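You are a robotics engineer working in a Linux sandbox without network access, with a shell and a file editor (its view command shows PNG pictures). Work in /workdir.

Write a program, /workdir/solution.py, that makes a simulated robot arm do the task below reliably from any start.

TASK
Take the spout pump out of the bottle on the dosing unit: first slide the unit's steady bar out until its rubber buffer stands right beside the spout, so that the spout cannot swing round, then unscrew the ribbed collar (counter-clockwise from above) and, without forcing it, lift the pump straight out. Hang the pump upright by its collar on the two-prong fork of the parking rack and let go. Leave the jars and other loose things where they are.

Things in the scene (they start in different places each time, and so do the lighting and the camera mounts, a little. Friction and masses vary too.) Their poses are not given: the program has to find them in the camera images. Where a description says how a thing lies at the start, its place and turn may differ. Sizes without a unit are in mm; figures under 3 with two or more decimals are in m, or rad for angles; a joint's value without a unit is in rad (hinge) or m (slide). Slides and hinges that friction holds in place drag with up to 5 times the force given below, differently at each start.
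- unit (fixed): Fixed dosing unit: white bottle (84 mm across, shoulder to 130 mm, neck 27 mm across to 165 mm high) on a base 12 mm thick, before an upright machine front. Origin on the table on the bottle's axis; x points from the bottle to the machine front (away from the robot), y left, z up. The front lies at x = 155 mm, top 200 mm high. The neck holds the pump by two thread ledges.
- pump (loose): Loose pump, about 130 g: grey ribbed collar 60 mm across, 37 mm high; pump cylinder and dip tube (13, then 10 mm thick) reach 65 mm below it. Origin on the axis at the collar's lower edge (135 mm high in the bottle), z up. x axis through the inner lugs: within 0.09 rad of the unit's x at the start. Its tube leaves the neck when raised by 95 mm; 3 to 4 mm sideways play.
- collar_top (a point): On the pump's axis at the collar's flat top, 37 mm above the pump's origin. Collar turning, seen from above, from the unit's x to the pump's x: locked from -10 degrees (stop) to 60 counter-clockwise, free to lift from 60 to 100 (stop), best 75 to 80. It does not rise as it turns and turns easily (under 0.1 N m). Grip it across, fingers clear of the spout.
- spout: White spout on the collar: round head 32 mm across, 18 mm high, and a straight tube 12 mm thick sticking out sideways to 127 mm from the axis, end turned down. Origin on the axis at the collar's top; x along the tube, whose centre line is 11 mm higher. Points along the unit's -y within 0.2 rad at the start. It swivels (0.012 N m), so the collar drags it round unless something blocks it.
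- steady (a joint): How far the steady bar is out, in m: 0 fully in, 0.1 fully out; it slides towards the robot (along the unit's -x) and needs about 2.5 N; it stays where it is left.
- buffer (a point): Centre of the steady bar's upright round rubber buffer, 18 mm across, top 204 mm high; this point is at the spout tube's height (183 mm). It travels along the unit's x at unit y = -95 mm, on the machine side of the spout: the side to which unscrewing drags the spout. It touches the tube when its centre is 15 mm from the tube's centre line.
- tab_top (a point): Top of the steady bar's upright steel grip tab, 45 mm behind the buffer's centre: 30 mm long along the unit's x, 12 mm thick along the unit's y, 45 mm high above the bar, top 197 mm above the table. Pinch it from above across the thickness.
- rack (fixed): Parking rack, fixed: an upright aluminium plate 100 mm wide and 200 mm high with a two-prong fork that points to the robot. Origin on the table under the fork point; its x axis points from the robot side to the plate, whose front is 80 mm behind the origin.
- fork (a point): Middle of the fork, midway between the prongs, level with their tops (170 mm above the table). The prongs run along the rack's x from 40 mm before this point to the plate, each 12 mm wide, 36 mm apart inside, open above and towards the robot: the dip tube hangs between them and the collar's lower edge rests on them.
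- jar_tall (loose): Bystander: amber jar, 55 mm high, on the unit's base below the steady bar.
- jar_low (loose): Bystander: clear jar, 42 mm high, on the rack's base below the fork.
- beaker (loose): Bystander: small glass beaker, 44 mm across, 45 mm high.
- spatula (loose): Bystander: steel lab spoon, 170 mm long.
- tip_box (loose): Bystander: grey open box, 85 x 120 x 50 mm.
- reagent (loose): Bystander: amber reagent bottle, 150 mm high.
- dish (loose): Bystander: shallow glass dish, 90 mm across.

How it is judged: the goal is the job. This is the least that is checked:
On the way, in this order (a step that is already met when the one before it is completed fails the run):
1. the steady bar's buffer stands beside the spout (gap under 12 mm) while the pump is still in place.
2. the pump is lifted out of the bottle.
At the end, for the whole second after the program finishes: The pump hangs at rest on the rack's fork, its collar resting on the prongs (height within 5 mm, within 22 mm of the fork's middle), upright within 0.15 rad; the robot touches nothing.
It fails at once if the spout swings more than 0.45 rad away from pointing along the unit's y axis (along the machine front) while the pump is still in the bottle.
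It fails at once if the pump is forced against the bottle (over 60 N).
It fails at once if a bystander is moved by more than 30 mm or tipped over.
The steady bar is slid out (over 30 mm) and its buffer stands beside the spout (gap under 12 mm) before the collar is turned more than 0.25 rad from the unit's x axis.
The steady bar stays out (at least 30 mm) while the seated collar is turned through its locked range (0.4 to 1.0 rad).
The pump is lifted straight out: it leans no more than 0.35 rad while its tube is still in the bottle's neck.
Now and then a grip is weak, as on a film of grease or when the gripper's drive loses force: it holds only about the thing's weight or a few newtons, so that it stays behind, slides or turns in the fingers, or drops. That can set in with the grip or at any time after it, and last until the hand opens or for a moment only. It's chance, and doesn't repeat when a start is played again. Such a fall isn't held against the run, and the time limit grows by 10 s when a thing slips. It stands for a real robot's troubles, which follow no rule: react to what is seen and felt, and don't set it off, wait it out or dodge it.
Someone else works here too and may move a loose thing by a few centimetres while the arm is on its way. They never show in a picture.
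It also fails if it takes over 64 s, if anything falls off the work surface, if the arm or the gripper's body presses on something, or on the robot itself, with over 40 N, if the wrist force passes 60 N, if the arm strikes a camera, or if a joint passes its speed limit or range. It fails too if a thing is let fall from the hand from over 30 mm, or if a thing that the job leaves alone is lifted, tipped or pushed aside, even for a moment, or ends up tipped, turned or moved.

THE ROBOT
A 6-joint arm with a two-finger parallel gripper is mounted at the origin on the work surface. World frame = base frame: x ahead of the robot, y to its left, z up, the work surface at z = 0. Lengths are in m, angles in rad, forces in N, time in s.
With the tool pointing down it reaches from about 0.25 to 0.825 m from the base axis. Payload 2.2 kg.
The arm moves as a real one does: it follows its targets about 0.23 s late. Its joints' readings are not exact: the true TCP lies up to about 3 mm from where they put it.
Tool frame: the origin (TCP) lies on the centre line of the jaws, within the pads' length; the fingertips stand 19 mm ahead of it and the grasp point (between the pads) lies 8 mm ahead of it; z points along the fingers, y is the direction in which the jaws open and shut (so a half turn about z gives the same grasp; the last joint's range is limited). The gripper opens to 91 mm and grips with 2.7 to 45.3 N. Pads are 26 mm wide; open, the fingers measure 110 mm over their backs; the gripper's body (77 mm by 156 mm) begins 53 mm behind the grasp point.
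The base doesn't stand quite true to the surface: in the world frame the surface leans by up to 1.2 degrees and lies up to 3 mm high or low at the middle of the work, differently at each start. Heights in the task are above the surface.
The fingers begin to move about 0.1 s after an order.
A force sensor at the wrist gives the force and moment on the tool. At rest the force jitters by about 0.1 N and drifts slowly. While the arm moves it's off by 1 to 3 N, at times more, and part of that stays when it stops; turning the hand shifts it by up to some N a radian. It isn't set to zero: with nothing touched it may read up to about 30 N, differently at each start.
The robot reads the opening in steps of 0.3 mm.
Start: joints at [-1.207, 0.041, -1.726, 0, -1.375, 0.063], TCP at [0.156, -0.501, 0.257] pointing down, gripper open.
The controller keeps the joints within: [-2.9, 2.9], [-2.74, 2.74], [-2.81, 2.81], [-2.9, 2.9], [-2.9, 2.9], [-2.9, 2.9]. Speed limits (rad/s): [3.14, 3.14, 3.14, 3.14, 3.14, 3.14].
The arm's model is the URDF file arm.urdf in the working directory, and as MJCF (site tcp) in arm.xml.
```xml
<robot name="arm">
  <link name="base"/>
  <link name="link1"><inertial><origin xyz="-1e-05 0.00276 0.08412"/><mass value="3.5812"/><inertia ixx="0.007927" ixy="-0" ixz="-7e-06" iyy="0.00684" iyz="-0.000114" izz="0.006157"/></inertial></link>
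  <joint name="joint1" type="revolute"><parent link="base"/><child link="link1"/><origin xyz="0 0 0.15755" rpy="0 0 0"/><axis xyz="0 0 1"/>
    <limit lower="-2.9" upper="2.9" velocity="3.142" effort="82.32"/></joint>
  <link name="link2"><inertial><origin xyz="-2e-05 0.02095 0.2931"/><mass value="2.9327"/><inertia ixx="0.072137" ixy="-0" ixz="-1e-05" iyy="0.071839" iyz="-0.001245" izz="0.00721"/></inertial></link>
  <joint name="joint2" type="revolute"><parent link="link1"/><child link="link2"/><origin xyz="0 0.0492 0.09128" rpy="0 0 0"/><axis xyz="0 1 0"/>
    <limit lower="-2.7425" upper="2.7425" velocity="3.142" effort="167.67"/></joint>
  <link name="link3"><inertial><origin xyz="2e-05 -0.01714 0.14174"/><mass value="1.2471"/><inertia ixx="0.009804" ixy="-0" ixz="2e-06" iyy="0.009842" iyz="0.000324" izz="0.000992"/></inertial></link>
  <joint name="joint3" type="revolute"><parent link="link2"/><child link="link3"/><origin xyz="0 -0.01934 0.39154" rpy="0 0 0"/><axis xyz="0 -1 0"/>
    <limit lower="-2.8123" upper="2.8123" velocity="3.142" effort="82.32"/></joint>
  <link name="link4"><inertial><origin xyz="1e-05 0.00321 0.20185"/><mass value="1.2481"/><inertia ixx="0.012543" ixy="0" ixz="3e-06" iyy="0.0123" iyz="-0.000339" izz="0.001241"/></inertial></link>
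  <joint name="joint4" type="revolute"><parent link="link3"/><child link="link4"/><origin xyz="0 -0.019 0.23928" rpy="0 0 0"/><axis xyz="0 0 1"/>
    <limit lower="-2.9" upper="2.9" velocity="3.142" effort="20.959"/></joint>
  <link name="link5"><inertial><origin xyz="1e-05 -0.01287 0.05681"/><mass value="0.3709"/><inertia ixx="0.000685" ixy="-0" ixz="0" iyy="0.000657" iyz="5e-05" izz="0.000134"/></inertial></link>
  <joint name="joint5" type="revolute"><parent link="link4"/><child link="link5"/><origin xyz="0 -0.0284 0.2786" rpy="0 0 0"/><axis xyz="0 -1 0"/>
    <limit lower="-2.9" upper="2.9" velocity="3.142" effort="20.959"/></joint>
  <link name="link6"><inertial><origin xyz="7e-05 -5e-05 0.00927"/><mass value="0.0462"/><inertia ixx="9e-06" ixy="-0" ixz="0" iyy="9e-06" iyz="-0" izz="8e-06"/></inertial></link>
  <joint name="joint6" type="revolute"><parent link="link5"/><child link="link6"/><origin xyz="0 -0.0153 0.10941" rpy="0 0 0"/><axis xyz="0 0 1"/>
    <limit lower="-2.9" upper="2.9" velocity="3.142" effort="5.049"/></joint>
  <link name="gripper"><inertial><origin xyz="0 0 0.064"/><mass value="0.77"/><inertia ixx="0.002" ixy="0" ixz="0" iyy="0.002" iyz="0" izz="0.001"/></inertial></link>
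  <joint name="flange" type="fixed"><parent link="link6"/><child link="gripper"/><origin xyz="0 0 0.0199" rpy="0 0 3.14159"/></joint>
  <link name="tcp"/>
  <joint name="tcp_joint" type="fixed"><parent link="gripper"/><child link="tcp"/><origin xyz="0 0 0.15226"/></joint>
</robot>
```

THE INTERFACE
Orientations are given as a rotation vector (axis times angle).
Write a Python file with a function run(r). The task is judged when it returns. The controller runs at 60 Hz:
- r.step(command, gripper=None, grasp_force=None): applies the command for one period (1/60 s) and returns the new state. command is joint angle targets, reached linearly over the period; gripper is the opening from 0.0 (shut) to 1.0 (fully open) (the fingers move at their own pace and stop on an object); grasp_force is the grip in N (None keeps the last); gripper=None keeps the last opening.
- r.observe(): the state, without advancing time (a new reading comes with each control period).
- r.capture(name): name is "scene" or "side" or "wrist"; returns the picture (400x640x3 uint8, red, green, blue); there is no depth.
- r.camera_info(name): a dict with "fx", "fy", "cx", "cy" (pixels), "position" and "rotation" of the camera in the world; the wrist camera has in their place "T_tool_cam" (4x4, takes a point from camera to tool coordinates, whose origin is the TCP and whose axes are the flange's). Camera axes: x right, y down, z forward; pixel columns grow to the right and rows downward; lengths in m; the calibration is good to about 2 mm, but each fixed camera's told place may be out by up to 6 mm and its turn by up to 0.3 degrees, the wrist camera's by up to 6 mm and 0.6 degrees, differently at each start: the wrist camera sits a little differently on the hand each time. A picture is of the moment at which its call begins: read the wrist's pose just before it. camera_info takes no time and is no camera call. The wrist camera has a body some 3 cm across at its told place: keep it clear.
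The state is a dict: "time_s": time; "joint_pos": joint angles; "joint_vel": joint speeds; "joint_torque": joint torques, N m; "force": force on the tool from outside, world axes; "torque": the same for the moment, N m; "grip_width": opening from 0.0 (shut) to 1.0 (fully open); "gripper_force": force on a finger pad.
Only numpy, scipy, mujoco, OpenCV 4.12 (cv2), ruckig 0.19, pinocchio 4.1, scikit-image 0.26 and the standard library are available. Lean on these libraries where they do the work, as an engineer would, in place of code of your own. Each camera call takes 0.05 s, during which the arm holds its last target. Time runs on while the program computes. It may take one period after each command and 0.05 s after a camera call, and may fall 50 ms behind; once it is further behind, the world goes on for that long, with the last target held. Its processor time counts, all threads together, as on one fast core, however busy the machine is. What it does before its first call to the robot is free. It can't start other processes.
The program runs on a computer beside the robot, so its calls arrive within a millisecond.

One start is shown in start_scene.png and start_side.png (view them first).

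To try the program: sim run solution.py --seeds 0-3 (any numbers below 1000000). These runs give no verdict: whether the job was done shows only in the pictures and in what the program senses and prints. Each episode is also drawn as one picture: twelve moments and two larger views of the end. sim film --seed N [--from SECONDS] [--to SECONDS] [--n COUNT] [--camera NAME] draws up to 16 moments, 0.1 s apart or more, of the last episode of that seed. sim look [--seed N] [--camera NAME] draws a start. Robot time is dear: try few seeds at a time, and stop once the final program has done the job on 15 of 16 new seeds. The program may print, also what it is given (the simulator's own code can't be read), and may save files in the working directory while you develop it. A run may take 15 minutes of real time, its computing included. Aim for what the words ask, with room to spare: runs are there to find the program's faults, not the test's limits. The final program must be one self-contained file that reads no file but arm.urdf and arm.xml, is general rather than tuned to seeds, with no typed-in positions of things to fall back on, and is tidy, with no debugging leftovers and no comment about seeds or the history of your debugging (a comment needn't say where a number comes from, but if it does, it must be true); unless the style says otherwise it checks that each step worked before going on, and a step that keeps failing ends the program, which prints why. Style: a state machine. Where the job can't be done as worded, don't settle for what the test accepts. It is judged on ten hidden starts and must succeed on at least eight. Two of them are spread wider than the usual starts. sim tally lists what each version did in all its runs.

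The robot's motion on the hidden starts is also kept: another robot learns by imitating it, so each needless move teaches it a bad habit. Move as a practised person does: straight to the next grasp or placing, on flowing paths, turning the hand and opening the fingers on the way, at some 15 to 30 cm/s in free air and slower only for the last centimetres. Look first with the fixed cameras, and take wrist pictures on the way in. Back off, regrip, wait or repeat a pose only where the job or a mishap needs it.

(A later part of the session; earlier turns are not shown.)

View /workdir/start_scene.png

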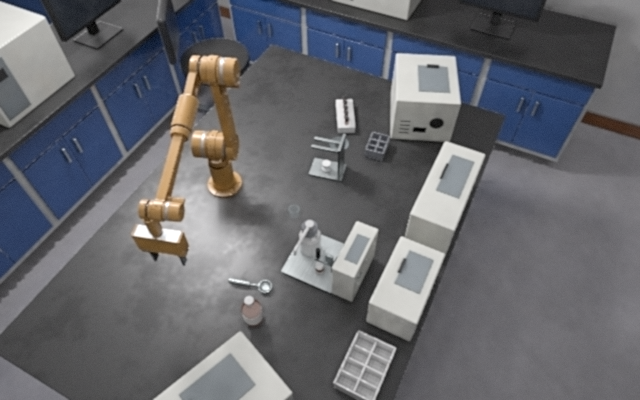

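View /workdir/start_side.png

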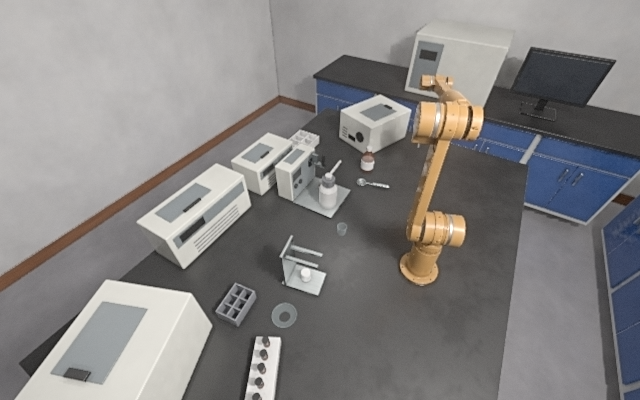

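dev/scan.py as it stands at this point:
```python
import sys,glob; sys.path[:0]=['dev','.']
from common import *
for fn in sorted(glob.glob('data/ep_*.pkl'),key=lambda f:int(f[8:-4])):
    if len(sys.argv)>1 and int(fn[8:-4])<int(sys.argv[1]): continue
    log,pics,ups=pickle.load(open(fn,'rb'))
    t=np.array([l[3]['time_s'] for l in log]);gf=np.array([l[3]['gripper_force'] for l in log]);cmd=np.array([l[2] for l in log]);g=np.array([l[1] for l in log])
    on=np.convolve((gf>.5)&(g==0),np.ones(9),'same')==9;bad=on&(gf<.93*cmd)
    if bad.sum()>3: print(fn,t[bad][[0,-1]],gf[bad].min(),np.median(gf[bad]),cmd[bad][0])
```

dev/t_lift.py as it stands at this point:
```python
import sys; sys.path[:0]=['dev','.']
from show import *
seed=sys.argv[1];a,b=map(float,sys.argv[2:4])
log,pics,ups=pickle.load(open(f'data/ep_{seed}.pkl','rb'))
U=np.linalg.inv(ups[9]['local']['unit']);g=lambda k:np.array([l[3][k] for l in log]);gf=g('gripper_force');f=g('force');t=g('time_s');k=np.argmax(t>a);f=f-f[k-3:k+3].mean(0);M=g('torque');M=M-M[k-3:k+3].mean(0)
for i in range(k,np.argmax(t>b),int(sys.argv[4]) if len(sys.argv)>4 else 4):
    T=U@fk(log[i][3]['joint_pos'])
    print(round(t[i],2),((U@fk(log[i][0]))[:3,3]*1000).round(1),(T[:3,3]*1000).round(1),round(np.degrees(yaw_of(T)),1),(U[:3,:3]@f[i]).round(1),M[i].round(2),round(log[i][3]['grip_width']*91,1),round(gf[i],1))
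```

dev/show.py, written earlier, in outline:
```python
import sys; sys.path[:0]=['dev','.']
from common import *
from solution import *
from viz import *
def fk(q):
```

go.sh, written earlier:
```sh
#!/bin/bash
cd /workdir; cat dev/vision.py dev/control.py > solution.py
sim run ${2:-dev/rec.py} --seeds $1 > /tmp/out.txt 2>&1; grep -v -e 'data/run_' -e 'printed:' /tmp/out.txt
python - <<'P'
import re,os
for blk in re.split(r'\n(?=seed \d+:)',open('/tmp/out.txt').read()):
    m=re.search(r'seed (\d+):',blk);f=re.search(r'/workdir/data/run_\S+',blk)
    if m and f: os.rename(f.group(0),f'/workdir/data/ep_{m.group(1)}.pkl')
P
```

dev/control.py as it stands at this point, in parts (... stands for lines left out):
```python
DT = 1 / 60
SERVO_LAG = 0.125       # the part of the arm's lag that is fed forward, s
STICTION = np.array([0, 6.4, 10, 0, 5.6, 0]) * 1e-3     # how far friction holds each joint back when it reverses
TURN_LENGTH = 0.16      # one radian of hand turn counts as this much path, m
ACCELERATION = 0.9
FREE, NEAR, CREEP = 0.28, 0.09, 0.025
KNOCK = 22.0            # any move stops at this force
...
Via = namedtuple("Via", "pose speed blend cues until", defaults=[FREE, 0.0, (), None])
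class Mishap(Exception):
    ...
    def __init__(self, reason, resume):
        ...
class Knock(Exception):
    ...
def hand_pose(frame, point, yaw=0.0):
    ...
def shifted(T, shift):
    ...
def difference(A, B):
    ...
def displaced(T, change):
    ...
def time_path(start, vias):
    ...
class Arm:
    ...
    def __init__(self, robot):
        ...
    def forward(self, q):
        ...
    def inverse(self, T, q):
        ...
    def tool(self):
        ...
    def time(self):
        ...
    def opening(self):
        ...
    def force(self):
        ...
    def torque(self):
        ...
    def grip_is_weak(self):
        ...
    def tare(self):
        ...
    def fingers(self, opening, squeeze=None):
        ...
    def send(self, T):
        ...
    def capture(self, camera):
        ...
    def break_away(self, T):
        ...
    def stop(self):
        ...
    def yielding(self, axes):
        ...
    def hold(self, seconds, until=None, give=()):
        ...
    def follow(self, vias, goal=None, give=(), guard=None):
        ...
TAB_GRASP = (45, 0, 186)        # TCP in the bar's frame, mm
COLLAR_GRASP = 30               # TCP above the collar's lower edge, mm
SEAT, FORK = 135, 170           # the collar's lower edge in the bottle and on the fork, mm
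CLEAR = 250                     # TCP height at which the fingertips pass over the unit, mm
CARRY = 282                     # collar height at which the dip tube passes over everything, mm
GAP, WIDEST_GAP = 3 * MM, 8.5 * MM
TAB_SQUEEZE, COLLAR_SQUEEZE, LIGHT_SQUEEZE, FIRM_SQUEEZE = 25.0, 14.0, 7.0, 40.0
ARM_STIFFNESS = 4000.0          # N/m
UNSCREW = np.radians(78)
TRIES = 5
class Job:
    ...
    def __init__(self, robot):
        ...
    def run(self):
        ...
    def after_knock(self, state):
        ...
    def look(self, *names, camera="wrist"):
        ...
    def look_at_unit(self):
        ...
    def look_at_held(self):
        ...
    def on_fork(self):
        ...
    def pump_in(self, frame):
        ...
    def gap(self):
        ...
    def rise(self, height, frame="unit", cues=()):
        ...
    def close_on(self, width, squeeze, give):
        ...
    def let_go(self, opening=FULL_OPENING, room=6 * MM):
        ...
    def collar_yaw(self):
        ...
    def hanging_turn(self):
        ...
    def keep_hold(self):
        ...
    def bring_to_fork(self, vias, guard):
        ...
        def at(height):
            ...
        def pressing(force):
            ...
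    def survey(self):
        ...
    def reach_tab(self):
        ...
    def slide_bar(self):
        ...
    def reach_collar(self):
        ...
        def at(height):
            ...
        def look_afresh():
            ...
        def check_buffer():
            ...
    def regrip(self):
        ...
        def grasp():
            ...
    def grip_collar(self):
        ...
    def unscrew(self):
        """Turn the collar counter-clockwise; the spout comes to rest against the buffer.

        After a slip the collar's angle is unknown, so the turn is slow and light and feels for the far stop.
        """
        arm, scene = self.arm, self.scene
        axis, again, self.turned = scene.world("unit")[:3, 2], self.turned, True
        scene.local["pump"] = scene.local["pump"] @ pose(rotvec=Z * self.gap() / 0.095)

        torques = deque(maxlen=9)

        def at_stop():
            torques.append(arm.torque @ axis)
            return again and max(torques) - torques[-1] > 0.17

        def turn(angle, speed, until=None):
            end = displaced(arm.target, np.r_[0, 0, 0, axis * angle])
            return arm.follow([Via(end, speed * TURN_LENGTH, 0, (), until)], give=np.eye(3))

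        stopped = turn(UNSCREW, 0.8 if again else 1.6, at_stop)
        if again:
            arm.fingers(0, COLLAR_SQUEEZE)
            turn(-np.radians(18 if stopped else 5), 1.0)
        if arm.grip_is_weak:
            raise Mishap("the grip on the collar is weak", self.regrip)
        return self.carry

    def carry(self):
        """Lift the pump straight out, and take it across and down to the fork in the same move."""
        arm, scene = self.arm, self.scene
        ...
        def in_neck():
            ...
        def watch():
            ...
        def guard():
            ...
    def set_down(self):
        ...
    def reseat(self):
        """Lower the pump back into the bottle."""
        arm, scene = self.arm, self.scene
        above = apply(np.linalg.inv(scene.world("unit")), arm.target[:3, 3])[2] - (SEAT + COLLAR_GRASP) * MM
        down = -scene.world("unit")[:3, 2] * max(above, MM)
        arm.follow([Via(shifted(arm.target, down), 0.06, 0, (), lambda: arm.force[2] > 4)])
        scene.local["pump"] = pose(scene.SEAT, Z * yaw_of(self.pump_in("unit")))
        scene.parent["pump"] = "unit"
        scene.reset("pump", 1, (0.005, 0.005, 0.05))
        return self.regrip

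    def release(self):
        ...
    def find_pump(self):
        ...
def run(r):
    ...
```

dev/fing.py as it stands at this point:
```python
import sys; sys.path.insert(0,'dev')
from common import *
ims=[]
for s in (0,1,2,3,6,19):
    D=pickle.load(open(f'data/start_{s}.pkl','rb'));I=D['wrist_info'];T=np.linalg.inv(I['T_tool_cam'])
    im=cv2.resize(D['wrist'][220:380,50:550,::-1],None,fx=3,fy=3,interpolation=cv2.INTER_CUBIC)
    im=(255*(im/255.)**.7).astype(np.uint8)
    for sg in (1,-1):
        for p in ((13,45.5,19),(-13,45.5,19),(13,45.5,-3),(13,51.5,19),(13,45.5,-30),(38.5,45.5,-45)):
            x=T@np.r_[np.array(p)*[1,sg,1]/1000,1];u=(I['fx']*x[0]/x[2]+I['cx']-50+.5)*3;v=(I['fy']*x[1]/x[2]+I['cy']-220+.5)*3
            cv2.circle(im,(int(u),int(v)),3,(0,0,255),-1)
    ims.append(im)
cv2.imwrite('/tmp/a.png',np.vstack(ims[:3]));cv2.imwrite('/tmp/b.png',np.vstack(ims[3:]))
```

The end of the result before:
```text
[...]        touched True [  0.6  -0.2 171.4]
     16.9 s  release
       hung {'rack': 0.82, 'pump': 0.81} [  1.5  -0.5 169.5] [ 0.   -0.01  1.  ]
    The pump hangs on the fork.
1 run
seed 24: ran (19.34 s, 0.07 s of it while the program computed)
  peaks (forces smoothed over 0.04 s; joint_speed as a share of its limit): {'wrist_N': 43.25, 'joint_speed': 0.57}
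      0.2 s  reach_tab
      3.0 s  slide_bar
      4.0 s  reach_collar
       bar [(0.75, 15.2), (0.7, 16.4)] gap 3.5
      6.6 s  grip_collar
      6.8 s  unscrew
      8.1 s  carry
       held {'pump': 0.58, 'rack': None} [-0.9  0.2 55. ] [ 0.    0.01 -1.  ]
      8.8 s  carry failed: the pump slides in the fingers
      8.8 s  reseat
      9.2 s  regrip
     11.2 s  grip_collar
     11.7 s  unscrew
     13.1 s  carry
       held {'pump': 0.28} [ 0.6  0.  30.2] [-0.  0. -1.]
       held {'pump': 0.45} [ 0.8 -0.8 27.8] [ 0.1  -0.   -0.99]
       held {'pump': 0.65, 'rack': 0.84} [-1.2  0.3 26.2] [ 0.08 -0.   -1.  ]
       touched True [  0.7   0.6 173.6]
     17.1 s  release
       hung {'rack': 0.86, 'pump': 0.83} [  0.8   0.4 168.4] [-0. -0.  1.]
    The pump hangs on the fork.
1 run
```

```bash
cd /workdir; python dev/scan.py 22; python dev/t_lift.py 24 8.5 13.9 5; python dev/show.py 24 8 | tail -9
```

View /tmp/a.png

```text
data/ep_23.pkl [8.3667 8.5333] 4.2608549973374465 4.480279698036611 14.0
8.51 [  0.8  -0.5 190.3] [ -0.7   0.3 174. ] -51.0 [0.  0.1 0.1] [-0.   -0.01 -0.  ] 62.0 0.0
8.59 [  0.5  -0.3 207.3] [ -0.1   0.1 179.4] -50.9 [ 0.1 -0.  -0.4] [-0.    0.   -0.01] 62.0 0.0
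8.68 [  0.2  -0.1 225.6] [ -0.    0.3 187.7] -50.9 [ 0.3  0.3 -0.9] [-0.    0.01  0.  ] 62.0 0.0
8.81 [  0.4   0.5 200.2] [  1.    0.4 209.2] -50.9 [0.3 0.2 0.9] [ 0.02  0.04 -0.  ] 62.0 0.0
8.89 [  0.4   0.5 194.3] [  2.2  -0.2 214.1] -50.9 [0.2 0.2 0. ] [ 0.02  0.03 -0.  ] 61.6 0.0
8.98 [  0.4   0.5 187.2] [  3.1  -0.6 213.3] -50.9 [-0.   0.3  1.4] [-0.    0.02 -0.01] 55.1 0.0
9.06 [  0.4   0.5 182.1] [  3.4  -1.  206.2] -50.9 [0.1 0.  0. ] [-0. -0. -0.] 46.6 0.0
9.14 [  0.4   0.5 177.1] [  1.9  -0.4 196.8] -50.9 [-0.9  0.3  0.6] [-0.01  0.18 -0.01] 37.4 0.4
9.22 [  1.7  -0.3 192.4] [  1.7  -0.3 192.3] -50.9 [-7.4  7.1 43.5] [ 1.33  1.66 -0.12] 32.8 30.6
9.31 [  1.7  -0.3 192.4] [  1.7  -0.3 192.3] -50.9 [-8.   7.2 42.8] [ 1.4   1.71 -0.14] 32.8 30.3
9.39 [  1.7  -0.3 192.4] [  1.7  -0.3 192.3] -50.9 [-6.   6.9 37.8] [ 1.31  1.29 -0.13] 33.1 21.0
9.48 [  1.7  -0.3 192.4] [  2.8  -0.  192.4] -50.9 [ 3.1  4.1 23.9] [ 0.79 -0.44 -0.01] 43.9 11.7
9.56 [  1.7  -0.3 192.4] [  2.7   0.1 191.9] -50.9 [3.2 1.6 9.1] [ 0.26 -0.4  -0.01] 55.1 4.2
9.64 [  1.7  -0.3 192.4] [  2.4   0.1 191.6] -50.9 [ 0.5 -0.4  0.7] [-0.01  0.01 -0.  ] 64.6 0.0
9.72 [  1.7  -0.3 192.4] [  2.4   0.2 191.6] -50.9 [ 0.1 -0.1 -0.2] [0.   0.03 0.  ] 74.1 0.0
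9.81 [  1.7  -0.3 192.4] [  2.4   0.1 191.6] -50.9 [ 0.2 -0.2  0.5] [-0.    0.02 -0.  ] 83.3 0.0
9.89 [  1.7  -0.3 192.4] [  2.4   0.1 191.6] -50.9 [0.3 0.1 0.2] [-0.    0.02 -0.01] 89.5 0.0
9.98 [  1.6  -0.3 192. ] [  2.4   0.1 191.6] -50.9 [-0.2  0.2  0.1] [-0.    0.01 -0.  ] 90.8 0.0
10.06 [  1.5  -0.3 190.4] [  2.2   0.3 191.6] -51.1 [-0.1  0.1  0.2] [0.01 0.03 0.01] 90.8 0.0
10.19 [  0.9  -0.  185.8] [  2.1   0.3 191.6] -54.1 [-0.3 -0.   0.3] [0.01 0.01 0.01] 91.1 0.0
10.28 [  0.5   0.2 182.6] [  2.1   0.3 191.6] -58.9 [0.7 0.5 0.9] [-0.01 -0.02 -0.01] 91.1 0.0
10.36 [  0.2   0.2 179.9] [  1.3   0.7 189.7] -65.5 [-0.4  0.5  0.2] [ 0.02 -0.   -0.01] 91.1 0.0
10.44 [  0.    0.3 177.2] [  0.9   0.8 186.9] -72.8 [-0.1 -0.1 -0.2] [ 0.02 -0.02 -0.01] 91.1 0.0
10.52 [ -0.2   0.3 174.6] [  0.5   0.9 184.1] -80.2 [0.8 0.  0.3] [ 0.02 -0.03 -0.01] 91.1 0.0
10.61 [ -0.3   0.3 171.9] [  0.3   1.  181.3] -87.6 [0.  0.9 0.7] [ 0.02 -0.04 -0.03] 91.1 0.0
10.69 [ -0.5   0.4 169.3] [  0.1   1.  178.7] -95.1 [0.6 0.8 0.3] [ 0.02 -0.06 -0.04] 91.1 0.0
10.78 [ -0.6   0.4 166.6] [ -0.1   1.  176. ] -102.5 [ 1.1  0.7 -0.1] [ 0.02 -0.07 -0.04] 91.1 0.0
10.86 [ -0.8   0.4 164.7] [ -0.3   1.1 173.4] -109.8 [0.7 0.4 0.3] [ 0.01 -0.09 -0.06] 91.1 0.0
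10.94 [ -0.8   0.4 164. ] [ -0.4   1.1 170.8] -116.7 [0.9 0.7 0.2] [ 0.01 -0.09 -0.08] 91.1 0.0
11.02 [ -0.8   0.4 164.1] [ -0.6   1.1 168.8] -122.0 [ 0.3  1.  -0. ] [ 0.   -0.1  -0.08] 91.1 0.0
11.11 [ -0.8   0.4 164.7] [ -0.7   1.1 167.6] -125.2 [0.5 0.9 0.3] [-0.01 -0.11 -0.08] 91.1 0.0
11.19 [ -0.8   0.4 164.8] [ -0.6   1.1 167. ] -126.7 [0.6 0.6 0.6] [ 0.01 -0.1  -0.08] 91.1 0.0
11.28 [ -0.8   0.4 164.8] [ -0.4   1.  166.5] -127.2 [0.3 0.4 0.3] [-0.01 -0.11 -0.07] 91.1 0.0
11.36 [ -0.8   0.4 164.8] [ -0.5   1.  165.9] -127.3 [0.6 0.7 0.4] [ 0.   -0.12 -0.07] 85.9 0.0
11.44 [ -0.8   0.4 164.8] [ -0.5   1.  165.5] -127.3 [0.6 0.7 0.5] [ 0.   -0.12 -0.08] 77.4 0.0
11.52 [ -0.8   0.4 164.8] [ -0.5   1.  165.2] -127.3 [0.7 0.7 0.5] [ 0.   -0.12 -0.08] 68.2 0.0
11.61 [ -0.8   0.4 164.8] [ -0.5   1.  165. ] -127.3 [-0.4  0.8  1.2] [ 0.03 -0.01 -0.07] 60.3 7.0
11.69 [ -0.8   0.4 164.8] [ -0.5   0.9 165. ] -127.3 [0.4 0.9 1.2] [ 0.03 -0.09 -0.08] 60.3 7.0
11.78 [ -0.8   0.4 164.8] [ -0.5   0.9 165. ] -127.3 [0.4 1.  1.2] [ 0.03 -0.1  -0.08] 60.3 7.0
11.86 [ -0.8   0.4 164.8] [ -0.5   0.9 165. ] -126.7 [0.8 0.7 1. ] [-0.  -0.1 -0.1] 60.3 7.0
11.94 [ -0.8   0.4 164.8] [ -0.5   0.9 165. ] -124.5 [0.6 0.6 1.2] [ 0.   -0.08 -0.09] 60.3 7.0
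12.02 [ -0.8   0.4 164.8] [ -0.5   0.9 165. ] -121.2 [0.3 0.4 0.3] [ 0.   -0.07 -0.09] 60.3 7.0
12.11 [ -0.8   0.4 164.8] [ -0.5   0.9 165. ] -117.5 [0.1 0.6 0.8] [ 0.   -0.06 -0.08] 60.3 7.0
12.19 [ -0.8   0.4 164.8] [ -0.5   0.9 165. ] -113.8 [0.3 0.4 0.7] [ 0.   -0.06 -0.08] 60.3 7.0
12.28 [ -0.8   0.4 164.8] [ -0.5   0.9 165. ] -109.9 [0.1 0.6 1. ] [ 0.01 -0.05 -0.08] 60.3 7.0
12.36 [ -0.8   0.4 164.8] [ -0.5   0.9 165. ] -106.1 [0.  0.7 0.9] [ 0.   -0.04 -0.07] 60.3 7.0
12.44 [ -0.8   0.4 164.8] [ -0.4   1.  165. ] -102.4 [0.5 1.3 1.1] [ 0.22 -0.24 -0.35] 60.3 7.0
12.52 [ -0.4   0.9 165. ] [ -0.5   1.  165. ] -99.1 [-1.2  2.7  1.7] [ 0.42  0.25 -0.83] 60.0 14.0
12.61 [ -0.4   0.9 165. ] [ -0.5   1.  165. ] -98.8 [-1.4  3.4  1.9] [ 0.56  0.22 -0.63] 60.0 14.0
12.69 [ -0.4   1.  165. ] [ -0.4   0.9 165. ] -100.5 [1.  0.8 0.3] [ 0.12 -0.19 -0.05] 60.0 14.0
12.78 [ -0.4   1.  165. ] [ -0.4   0.9 165. ] -104.1 [0.3 0.2 0.2] [ 0.   -0.09 -0.05] 60.0 14.0
12.86 [ -0.4   1.  165. ] [ -0.4   0.9 165. ] -108.6 [0.3 1.1 0.1] [ 0.   -0.09 -0.04] 60.0 14.0
12.94 [ -0.4   1.  165. ] [ -0.4   0.9 165. ] -113.3 [ 0.5  1.1 -0.2] [ 0.01 -0.1  -0.07] 60.0 14.0
13.02 [ -0.4   1.  165. ] [ -0.4   0.9 165. ] -116.9 [ 0.6  0.7 -0.2] [-0.   -0.1  -0.07] 60.0 14.0
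13.11 [ -0.4   1.  165. ] [ -0.4   0.9 165. ] -118.7 [0.1 0.5 0.2] [-0.   -0.11 -0.06] 60.0 14.0
13.19 [  3.4  -0.8 176.6] [ -0.4   0.9 165. ] -119.3 [0.5 0.4 0.2] [-0.   -0.12 -0.06] 60.0 14.0
13.28 [  2.4  -0.4 178.9] [ -0.4   0.9 165. ] -119.5 [0.6 0.5 0.2] [ 0.   -0.11 -0.06] 60.0 14.0
13.36 [  2.   -0.2 180.9] [ -1.    1.3 166. ] -119.6 [ 0.3  0.7 -2.6] [ 0.03 -0.08 -0.07] 60.0 14.0
13.44 [  1.7  -0.  184. ] [ -0.7   1.2 170. ] -119.6 [ 0.7  0.4 -1.7] [ 0.01 -0.09 -0.06] 60.0 14.0
13.52 [  1.3   0.1 195.5] [  0.4   0.8 175.2] -119.6 [ 1.   0.7 -1.9] [-0.01 -0.1  -0.06] 60.0 14.0
13.61 [  1.    0.3 214.4] [  0.7   0.8 181.3] -119.6 [ 0.1  0.7 -2.6] [ 0.01 -0.1  -0.07] 60.0 14.0
13.69 [  0.7   0.4 230.8] [  0.8   1.  191.5] -119.6 [ 0.2  1.  -2.8] [ 0.02 -0.09 -0.06] 60.0 14.0
13.82 [  0.5   0.5 254.4] [  1.5   0.6 213.9] -119.6 [ 0.9 -0.2 -1. ] [ 0.   -0.1  -0.08] 60.0 14.0
5.99 wrist {'unit': 0.98, 'pump': 0.73, 'bar': 0.75} U [ 445.3 -261.1   -3.4] 0.004 R [522.  262.7   5.5] bar 16.7 P [ -1.1   0.4 135.6] -1.591 view [-0.   0.1  0.1]
8.71 wrist {'pump': 0.58, 'rack': None} U [ 445.3 -261.1   -3.4] 0.004 R [521.9 262.6   5.5] bar 16.7 P [-0.9  0.2 55. ] 0.653 view [0. 0. 0.]
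10.06 wrist {'unit': 0.94, 'pump': 0.59, 'bar': 0.52} U [ 445.5 -261.2   -3.6] 0.003 R [522.  262.6   5.5] bar 16.9 P [ -0.9   0.7 135. ] -1.579 view [-0.1 -0.  -0.1]
13.69 wrist {'pump': 0.4, 'rack': None} U [ 445.5 -261.2   -3.6] 0.003 R [522.  262.6   5.5] bar 16.9 P [ 0.9 -0.2 28.9] -0.44 view [0. 0. 0.]
13.69 wrist {'pump': 0.28} U [ 445.5 -261.2   -3.6] 0.003 R [522.  262.6   5.5] bar 16.9 P [ 0.6  0.  30.2] -0.528 view [0. 0. 0.]
15.78 wrist {'pump': 0.38, 'rack': 0.89} U [ 445.5 -261.2   -3.6] 0.003 R [521.9 263.3   5.8] bar 16.9 P [ 0.9 -0.4 30.1] -0.441 view [ 0.1 -0.   0. ]
15.78 wrist {'pump': 0.45} U [ 445.5 -261.2   -3.6] 0.003 R [521.9 263.3   5.8] bar 16.9 P [ 0.8 -0.8 27.8] -0.221 view [0. 0. 0.]
16.23 wrist {'pump': 0.65, 'rack': 0.84} U [ 445.5 -261.2   -3.6] 0.003 R [522.5 262.5   6.7] bar 16.9 P [-1.2  0.3 26.2] -0.206 view [-0.1  0.2  0.1]
17.99 wrist {'rack': 0.86, 'pump': 0.83} U [ 445.6 -261.2   -3.7] 0.003 R [522.7 262.1   7. ] bar 16.9 P [  0.8   0.4 168.4] -1.718 view [-0.1  0.2  0. ]
```

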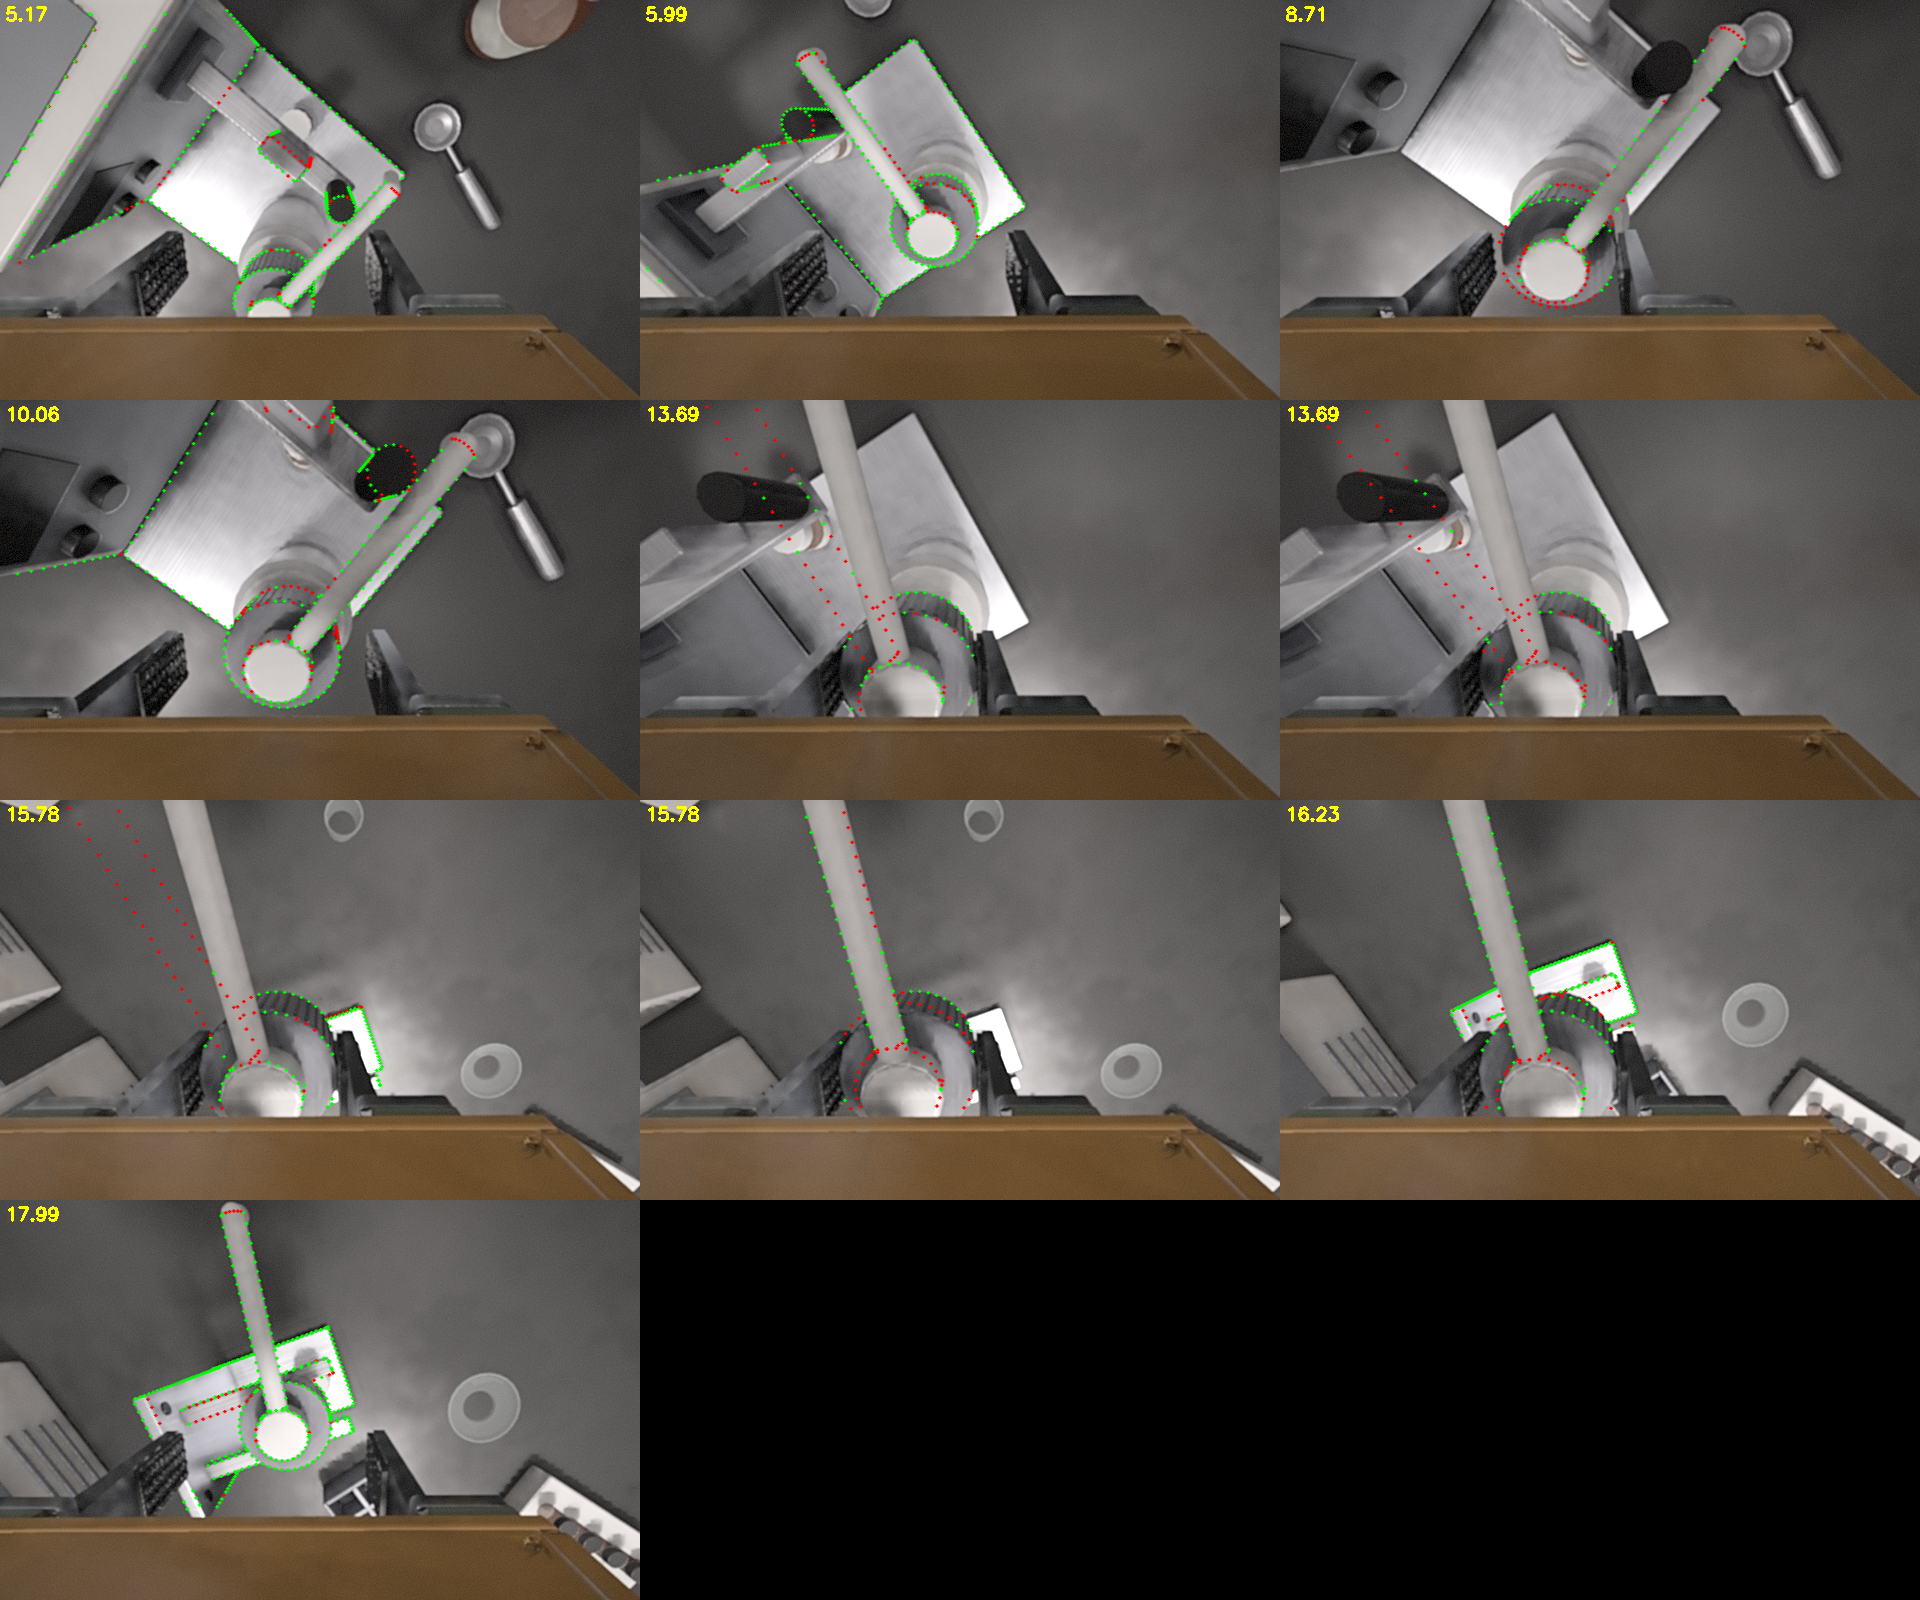

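```bash
cd /workdir; python - <<'E'
s=open('dev/control.py').read()
def rep(a,b,n=1):
    global s
    assert s.count(a)>=1,a
    s=s.replace(a,b)
rep('''        stopped = turn(UNSCREW, 0.8 if again else 1.6, at_stop)
        if again:
            arm.fingers(0, COLLAR_SQUEEZE)
            turn(-np.radians(18 if stopped else 5), 1.0)
''','''        turn(UNSCREW, 0.8 if again else 1.6, at_stop)
        if again:
            turn(-EASE_OFF, 0.8)
            scene.local["pump"] = scene.local["pump"] @ pose(rotvec=-Z * 2 * EASE_OFF)
            self.close_on(60 * MM, COLLAR_SQUEEZE, give=np.eye(3))
''')
rep('TRIES = 5','EASE_OFF = np.radians(3)        # back from the far stop; small, because the spout turns back too\nTRIES = 5')
a=s.index('        above = apply(np.linalg.inv(scene.world("unit")), arm.target');b=s.index('        scene.local["pump"] = pose(scene.SEAT')
s=s[:a]+'''        unit, height = scene.world("unit"), self.pump_in("unit")[2, 3] - SEAT * MM
        if height > 5 * MM:
            arm.follow([Via(shifted(arm.target, -unit[:3, 2] * height), 0.06, 0, (),
                            lambda: arm.force[2] > 4 or arm.opening < 56 * MM)])
        arm.fingers(FULL_OPENING)
'''+s[b:]
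rep('(0.005, 0.005, 0.05))','(0.005, 0.005, 0.1))')
open('dev/control.py','w').write(s)
E
F='survey|drawn|held|bar |  (reach_tab|slide_bar|reach_collar|grip_collar|unscrew)$'
echo over 0.5 0.3 > dev/mode.txt; dev/go.sh 25-27 dev/inject.py | grep -vE "$F"
echo over 0.25 0.3 61 > dev/mode.txt; dev/go.sh 28-29 dev/inject.py | grep -vE "$F"
echo over 0.75 0.3 61 > dev/mode.txt; dev/go.sh 30 dev/inject.py | grep -vE "$F"
python - <<'E'
import pickle,cv2,numpy as np
rows=[]
for s in range(25,31):
    log,pics,ups=pickle.load(open(f'data/ep_{s}.pkl','rb'))
    rows.append(np.hstack([cv2.resize(p['img'][90:340,190:470,::-1],(448,400),interpolation=cv2.INTER_CUBIC) for p in pics[-3:-1]]+[pics[-1]['img'][:,:,::-1]]))
cv2.imwrite('/tmp/a.png',np.vstack(rows[:3]));cv2.imwrite('/tmp/b.png',np.vstack(rows[3:]))
E
```

View /tmp/a.png

View /tmp/b.png

```text
seed 25: ran (13.37 s, 0.06 s of it while the program computed)
  peaks (forces smoothed over 0.04 s; joint_speed as a share of its limit): {'wrist_N': 11.72, 'joint_speed': 0.51}
      8.1 s  carry
     10.7 s  carry failed: the pump has dropped
     10.7 s  find_pump
    The pump hangs on the fork.
seed 26: ran (14.12 s, 0.07 s of it while the program computed)
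  peaks (forces smoothed over 0.04 s; joint_speed as a share of its limit): {'wrist_N': 12.04, 'joint_speed': 0.51}
      8.6 s  carry
     11.5 s  carry failed: the pump has dropped
     11.5 s  find_pump
    The pump hangs on the fork.
seed 27: ran (13.57 s, 0.07 s of it while the program computed)
  peaks (forces smoothed over 0.04 s; joint_speed as a share of its limit): {'wrist_N': 13.98, 'joint_speed': 0.57}
      7.8 s  carry
     10.9 s  carry failed: the pump has dropped
     10.9 s  find_pump
    The pump hangs on the fork.
3 run
seed 28: ran (13.62 s, 0.07 s of it while the program computed)
  peaks (forces smoothed over 0.04 s; joint_speed as a share of its limit): {'wrist_N': 11.65, 'joint_speed': 0.51}
      8.5 s  carry
     11.0 s  carry failed: the pump has dropped
     11.0 s  find_pump
    The pump hangs on the fork.
seed 29: ran (13.37 s, 0.07 s of it while the program computed)
  peaks (forces smoothed over 0.04 s; joint_speed as a share of its limit): {'wrist_N': 12.95, 'joint_speed': 0.51}
      8.4 s  carry
     10.7 s  carry failed: the pump has dropped
     10.7 s  find_pump
    The pump hangs on the fork.
2 run
seed 30: ran (14.02 s, 0.07 s of it while the program computed)
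  peaks (forces smoothed over 0.04 s; joint_speed as a share of its limit): {'wrist_N': 11.12, 'joint_speed': 0.51}
      8.4 s  carry
     11.4 s  carry failed: the pump has dropped
     11.4 s  find_pump
    The pump hangs on the fork.
1 run
```

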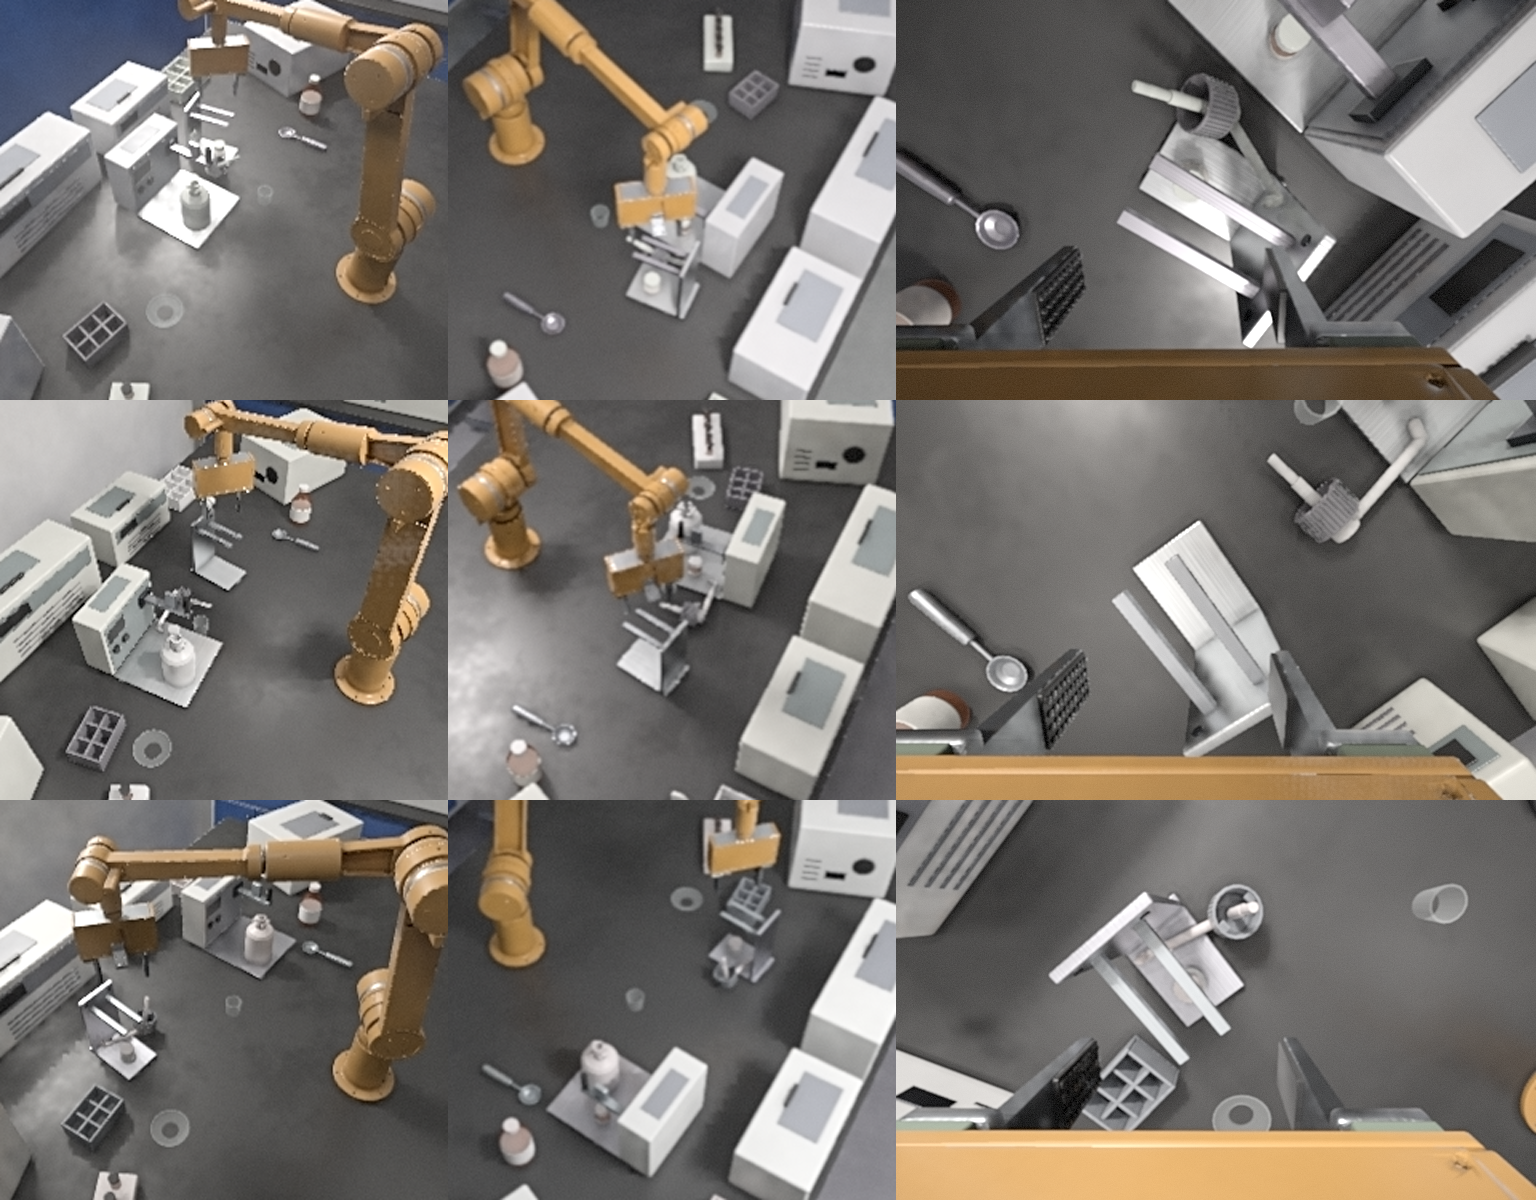

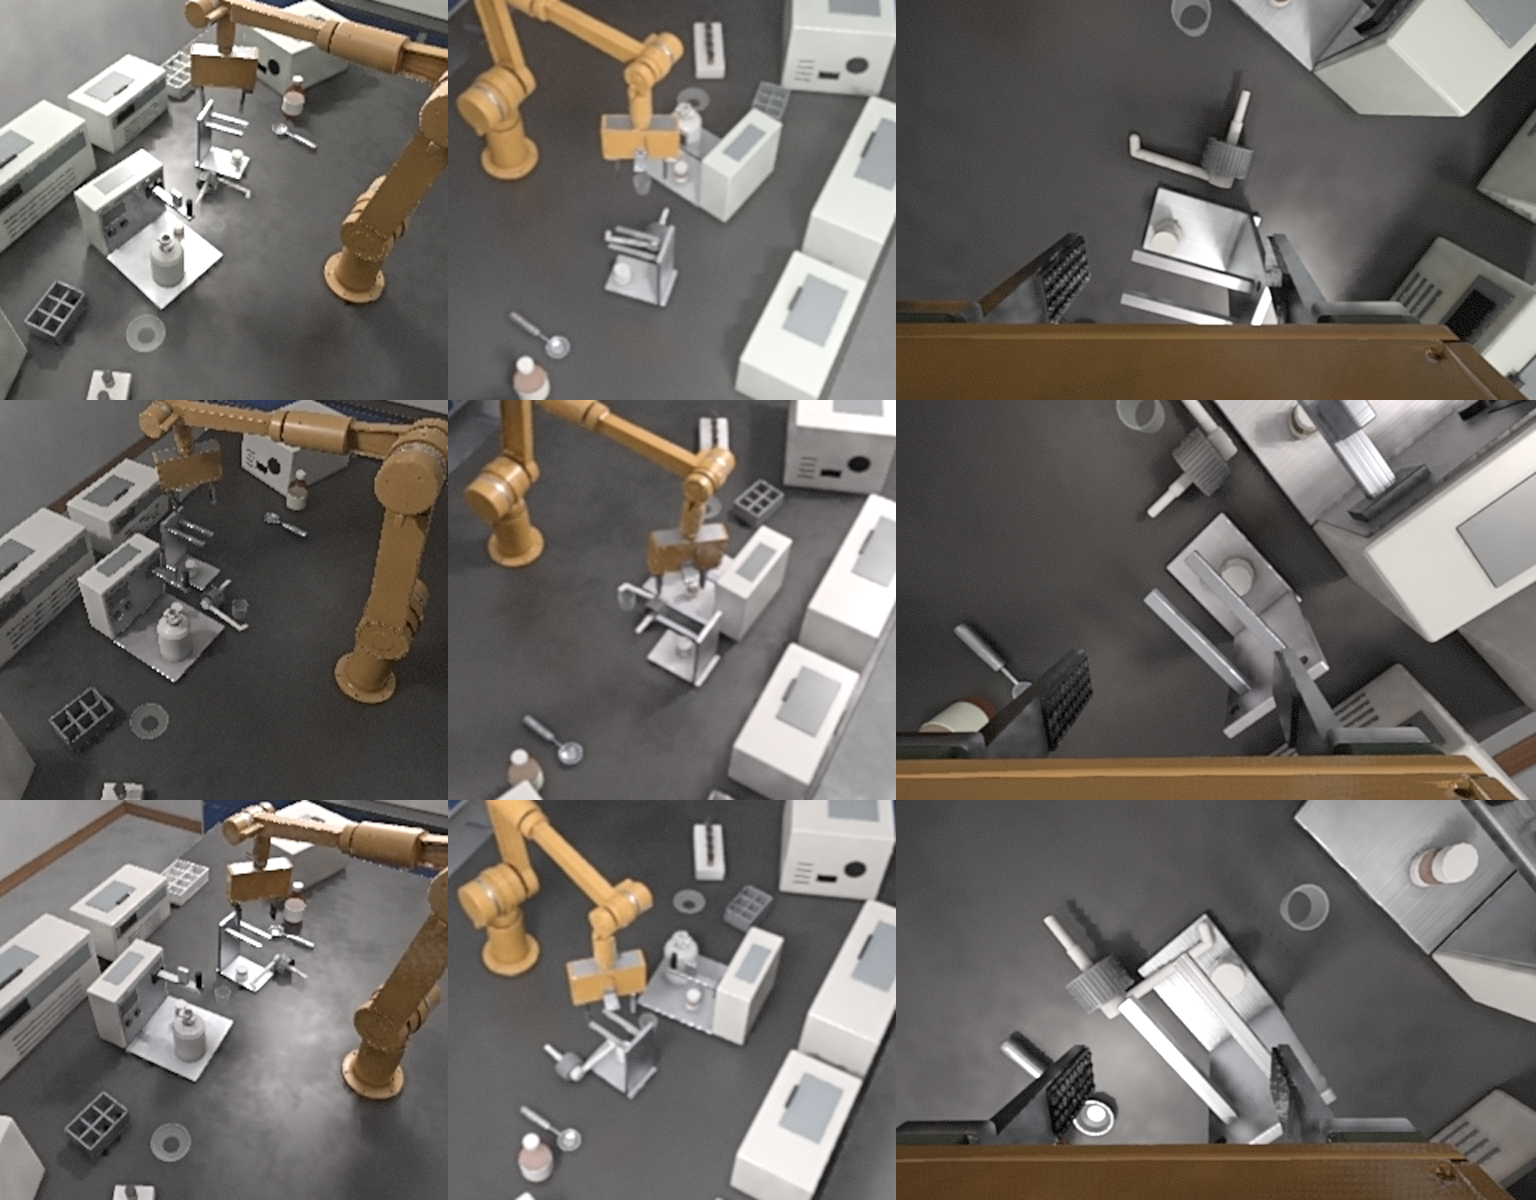

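```bash
cd /workdir; cat > dev/t_gap.py <<'E'
import sys; sys.path[:0]=['dev','.']
from show import *
for seed in sys.argv[1:]:
    log,pics,ups=pickle.load(open(f'data/ep_{seed}.pkl','rb'))
    W=[u for u in ups if 'pump' in u['names'] and u['parent']['pump']=='unit']
    def gap(L): return round((np.linalg.inv(L['pump'])@L['bar'])[1,3]*1000-15,1)
    def tube(L): P=L['pump'];return round((P[0,3]+P[0,0]*(-.095-P[1,3])/P[1,0])*1000,1)
    k=[i for i,u in enumerate(W) if u['local']['bar'][0,3]<.06][0]
    print(seed,'tube',[float(tube(u['local'])) for u in W[:8]],'bar',[float(round(u['local']['bar'][0,3]*1000,1)) for u in W[2:8]],'dead-reckoned',round(W[k]['pre'][0]['bar'][0,3]*1000,1),'gap',gap(W[k]['pre'][0]),gap(W[min(7,len(W)-1)]['local']))
E
python dev/t_gap.py 17 23 24 25 26 27 28 29 30 6 7 8 9 10 11 12 13 14 15 16
```

```text
17 tube [3.9, 3.5, 2.7, 1.8, 1.8, -2.1, 1.4, 1.5] bar [82.1, 80.2, 79.1, 19.8, 21.4, 22.0] dead-reckoned 19.7 gap 2.9 5.4
23 tube [-6.0, -6.2, -9.2, -10.0, -9.8, -10.4, -10.1, -9.8] bar [83.0, 82.7, 82.5, 10.8, 11.5, 11.6] dead-reckoned 8.4 gap 3.1 6.3
24 tube [-0.7, -1.8, -2.8, -3.5, -3.5, -5.3, -3.4, -3.0] bar [80.1, 79.8, 79.2, 15.2, 16.4, 16.7] dead-reckoned 14.5 gap 2.9 4.6
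25 tube [-3.0, -2.1, 1.2, 2.1, 2.0, 1.7, 2.0, 2.5] bar [83.6, 83.9, 83.4, 20.4, 21.0, 21.0] dead-reckoned 19.5 gap 2.4 3.5
26 tube [8.3, 8.0, 5.6, 6.4, 3.8, 3.0, 4.8, 5.7] bar [84.5, 85.3, 85.8, 18.7, 20.3, 20.4] dead-reckoned 20.9 gap 2.1 -0.3
27 tube [15.7, 15.6, 13.9, 13.6, 13.8, 13.2, 13.5, 14.5] bar [82.5, 83.1, 82.8, 33.6, 33.7, 34.7] dead-reckoned 31.9 gap 2.9 4.9
28 tube [-0.4, -1.2, -2.5, -4.6, -4.5, -5.6, -5.2, -5.1] bar [78.9, 78.5, 78.7, 15.9, 16.6, 16.5] dead-reckoned 14.8 gap 4.3 6.6
29 tube [18.5, 17.6, 15.4, 15.1, 16.0, 14.1, 15.5, 15.8] bar [81.3, 81.7, 82.0, 35.3, 37.0, 36.0] dead-reckoned 34.6 gap 3.4 4.9
30 tube [4.4, 4.1, 3.9, 4.1, 4.2, 2.4, 3.2, 4.1] bar [82.4, 83.2, 83.8, 21.8, 21.8, 22.3] dead-reckoned 22.2 gap 2.9 3.1
6 tube [2.1, 0.7, 2.0, 1.0, 1.1, 0.0, 1.4, 1.0] bar [82.8, 81.1, 80.0, 18.1, 19.5, 19.6] dead-reckoned 18.4 gap 2.4 3.5
7 tube [-3.6, -4.1, -6.2, -6.3, -6.2, -7.1, -6.8, -6.6] bar [81.6, 81.9, 81.8, 9.8, 10.2, 10.2] dead-reckoned 10.1 gap 1.2 1.8
8 tube [-10.5, -11.6, -12.2, -12.7, -12.5, -13.6, -13.1, -12.7] bar [80.8, 80.7, 80.6, 4.2, 4.6, 4.2] dead-reckoned 4.5 gap 1.9 1.7
9 tube [0.8, 0.4, -3.7, -4.0, -4.0, -3.6, -2.6, -2.1] bar [79.8, 79.1, 78.8, 12.6, 13.7, 13.5] dead-reckoned 12.1 gap 1.1 0.5
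10 tube [7.2, 5.3, 5.7, 5.8, 5.9, 5.2, 6.0, 6.0] bar [81.6, 80.1, 79.2, 21.3, 22.8, 22.6] dead-reckoned 21.6 gap 0.6 1.5
11 tube [-1.3, -1.3, -2.0, -1.5, -1.7, -3.5, -2.6, -2.3] bar [85.1, 85.1, 85.2, 14.4, 15.0, 15.3] dead-reckoned 15.3 gap 2.1 2.6
12 tube [-9.4, -9.9, -12.7, -13.2, -13.0, -13.8, -13.5, -13.2] bar [82.2, 82.5, 82.0, 1.1, 2.5, 2.0] dead-reckoned 2.8 gap 0.7 -0.0
13 tube [-5.5, -7.5, -9.4, -10.1, -10.1, -10.3, -10.2, -9.9] bar [80.3, 79.9, 79.5, 7.3, 8.0, 8.0] dead-reckoned 6.6 gap 1.5 2.7
14 tube [8.5, 7.8, 6.0, 6.2, 6.2, 5.7, 6.0, 6.9] bar [81.8, 82.4, 81.9, 22.6, 22.5, 23.4] dead-reckoned 23.0 gap 1.8 1.4
15 tube [12.2, 11.2, 9.4, 9.6, 9.6, 8.1, 9.2, 9.9] bar [85.0, 85.6, 86.5, 24.8, 25.7, 26.0] dead-reckoned 27.2 gap 2.5 1.0
16 tube [0.3, -1.9, -2.7, -3.4, -3.4, -3.8, -3.5, -3.0] bar [79.4, 79.2, 78.8, 13.2, 13.3, 13.8] dead-reckoned 12.8 gap 1.2 1.6
```

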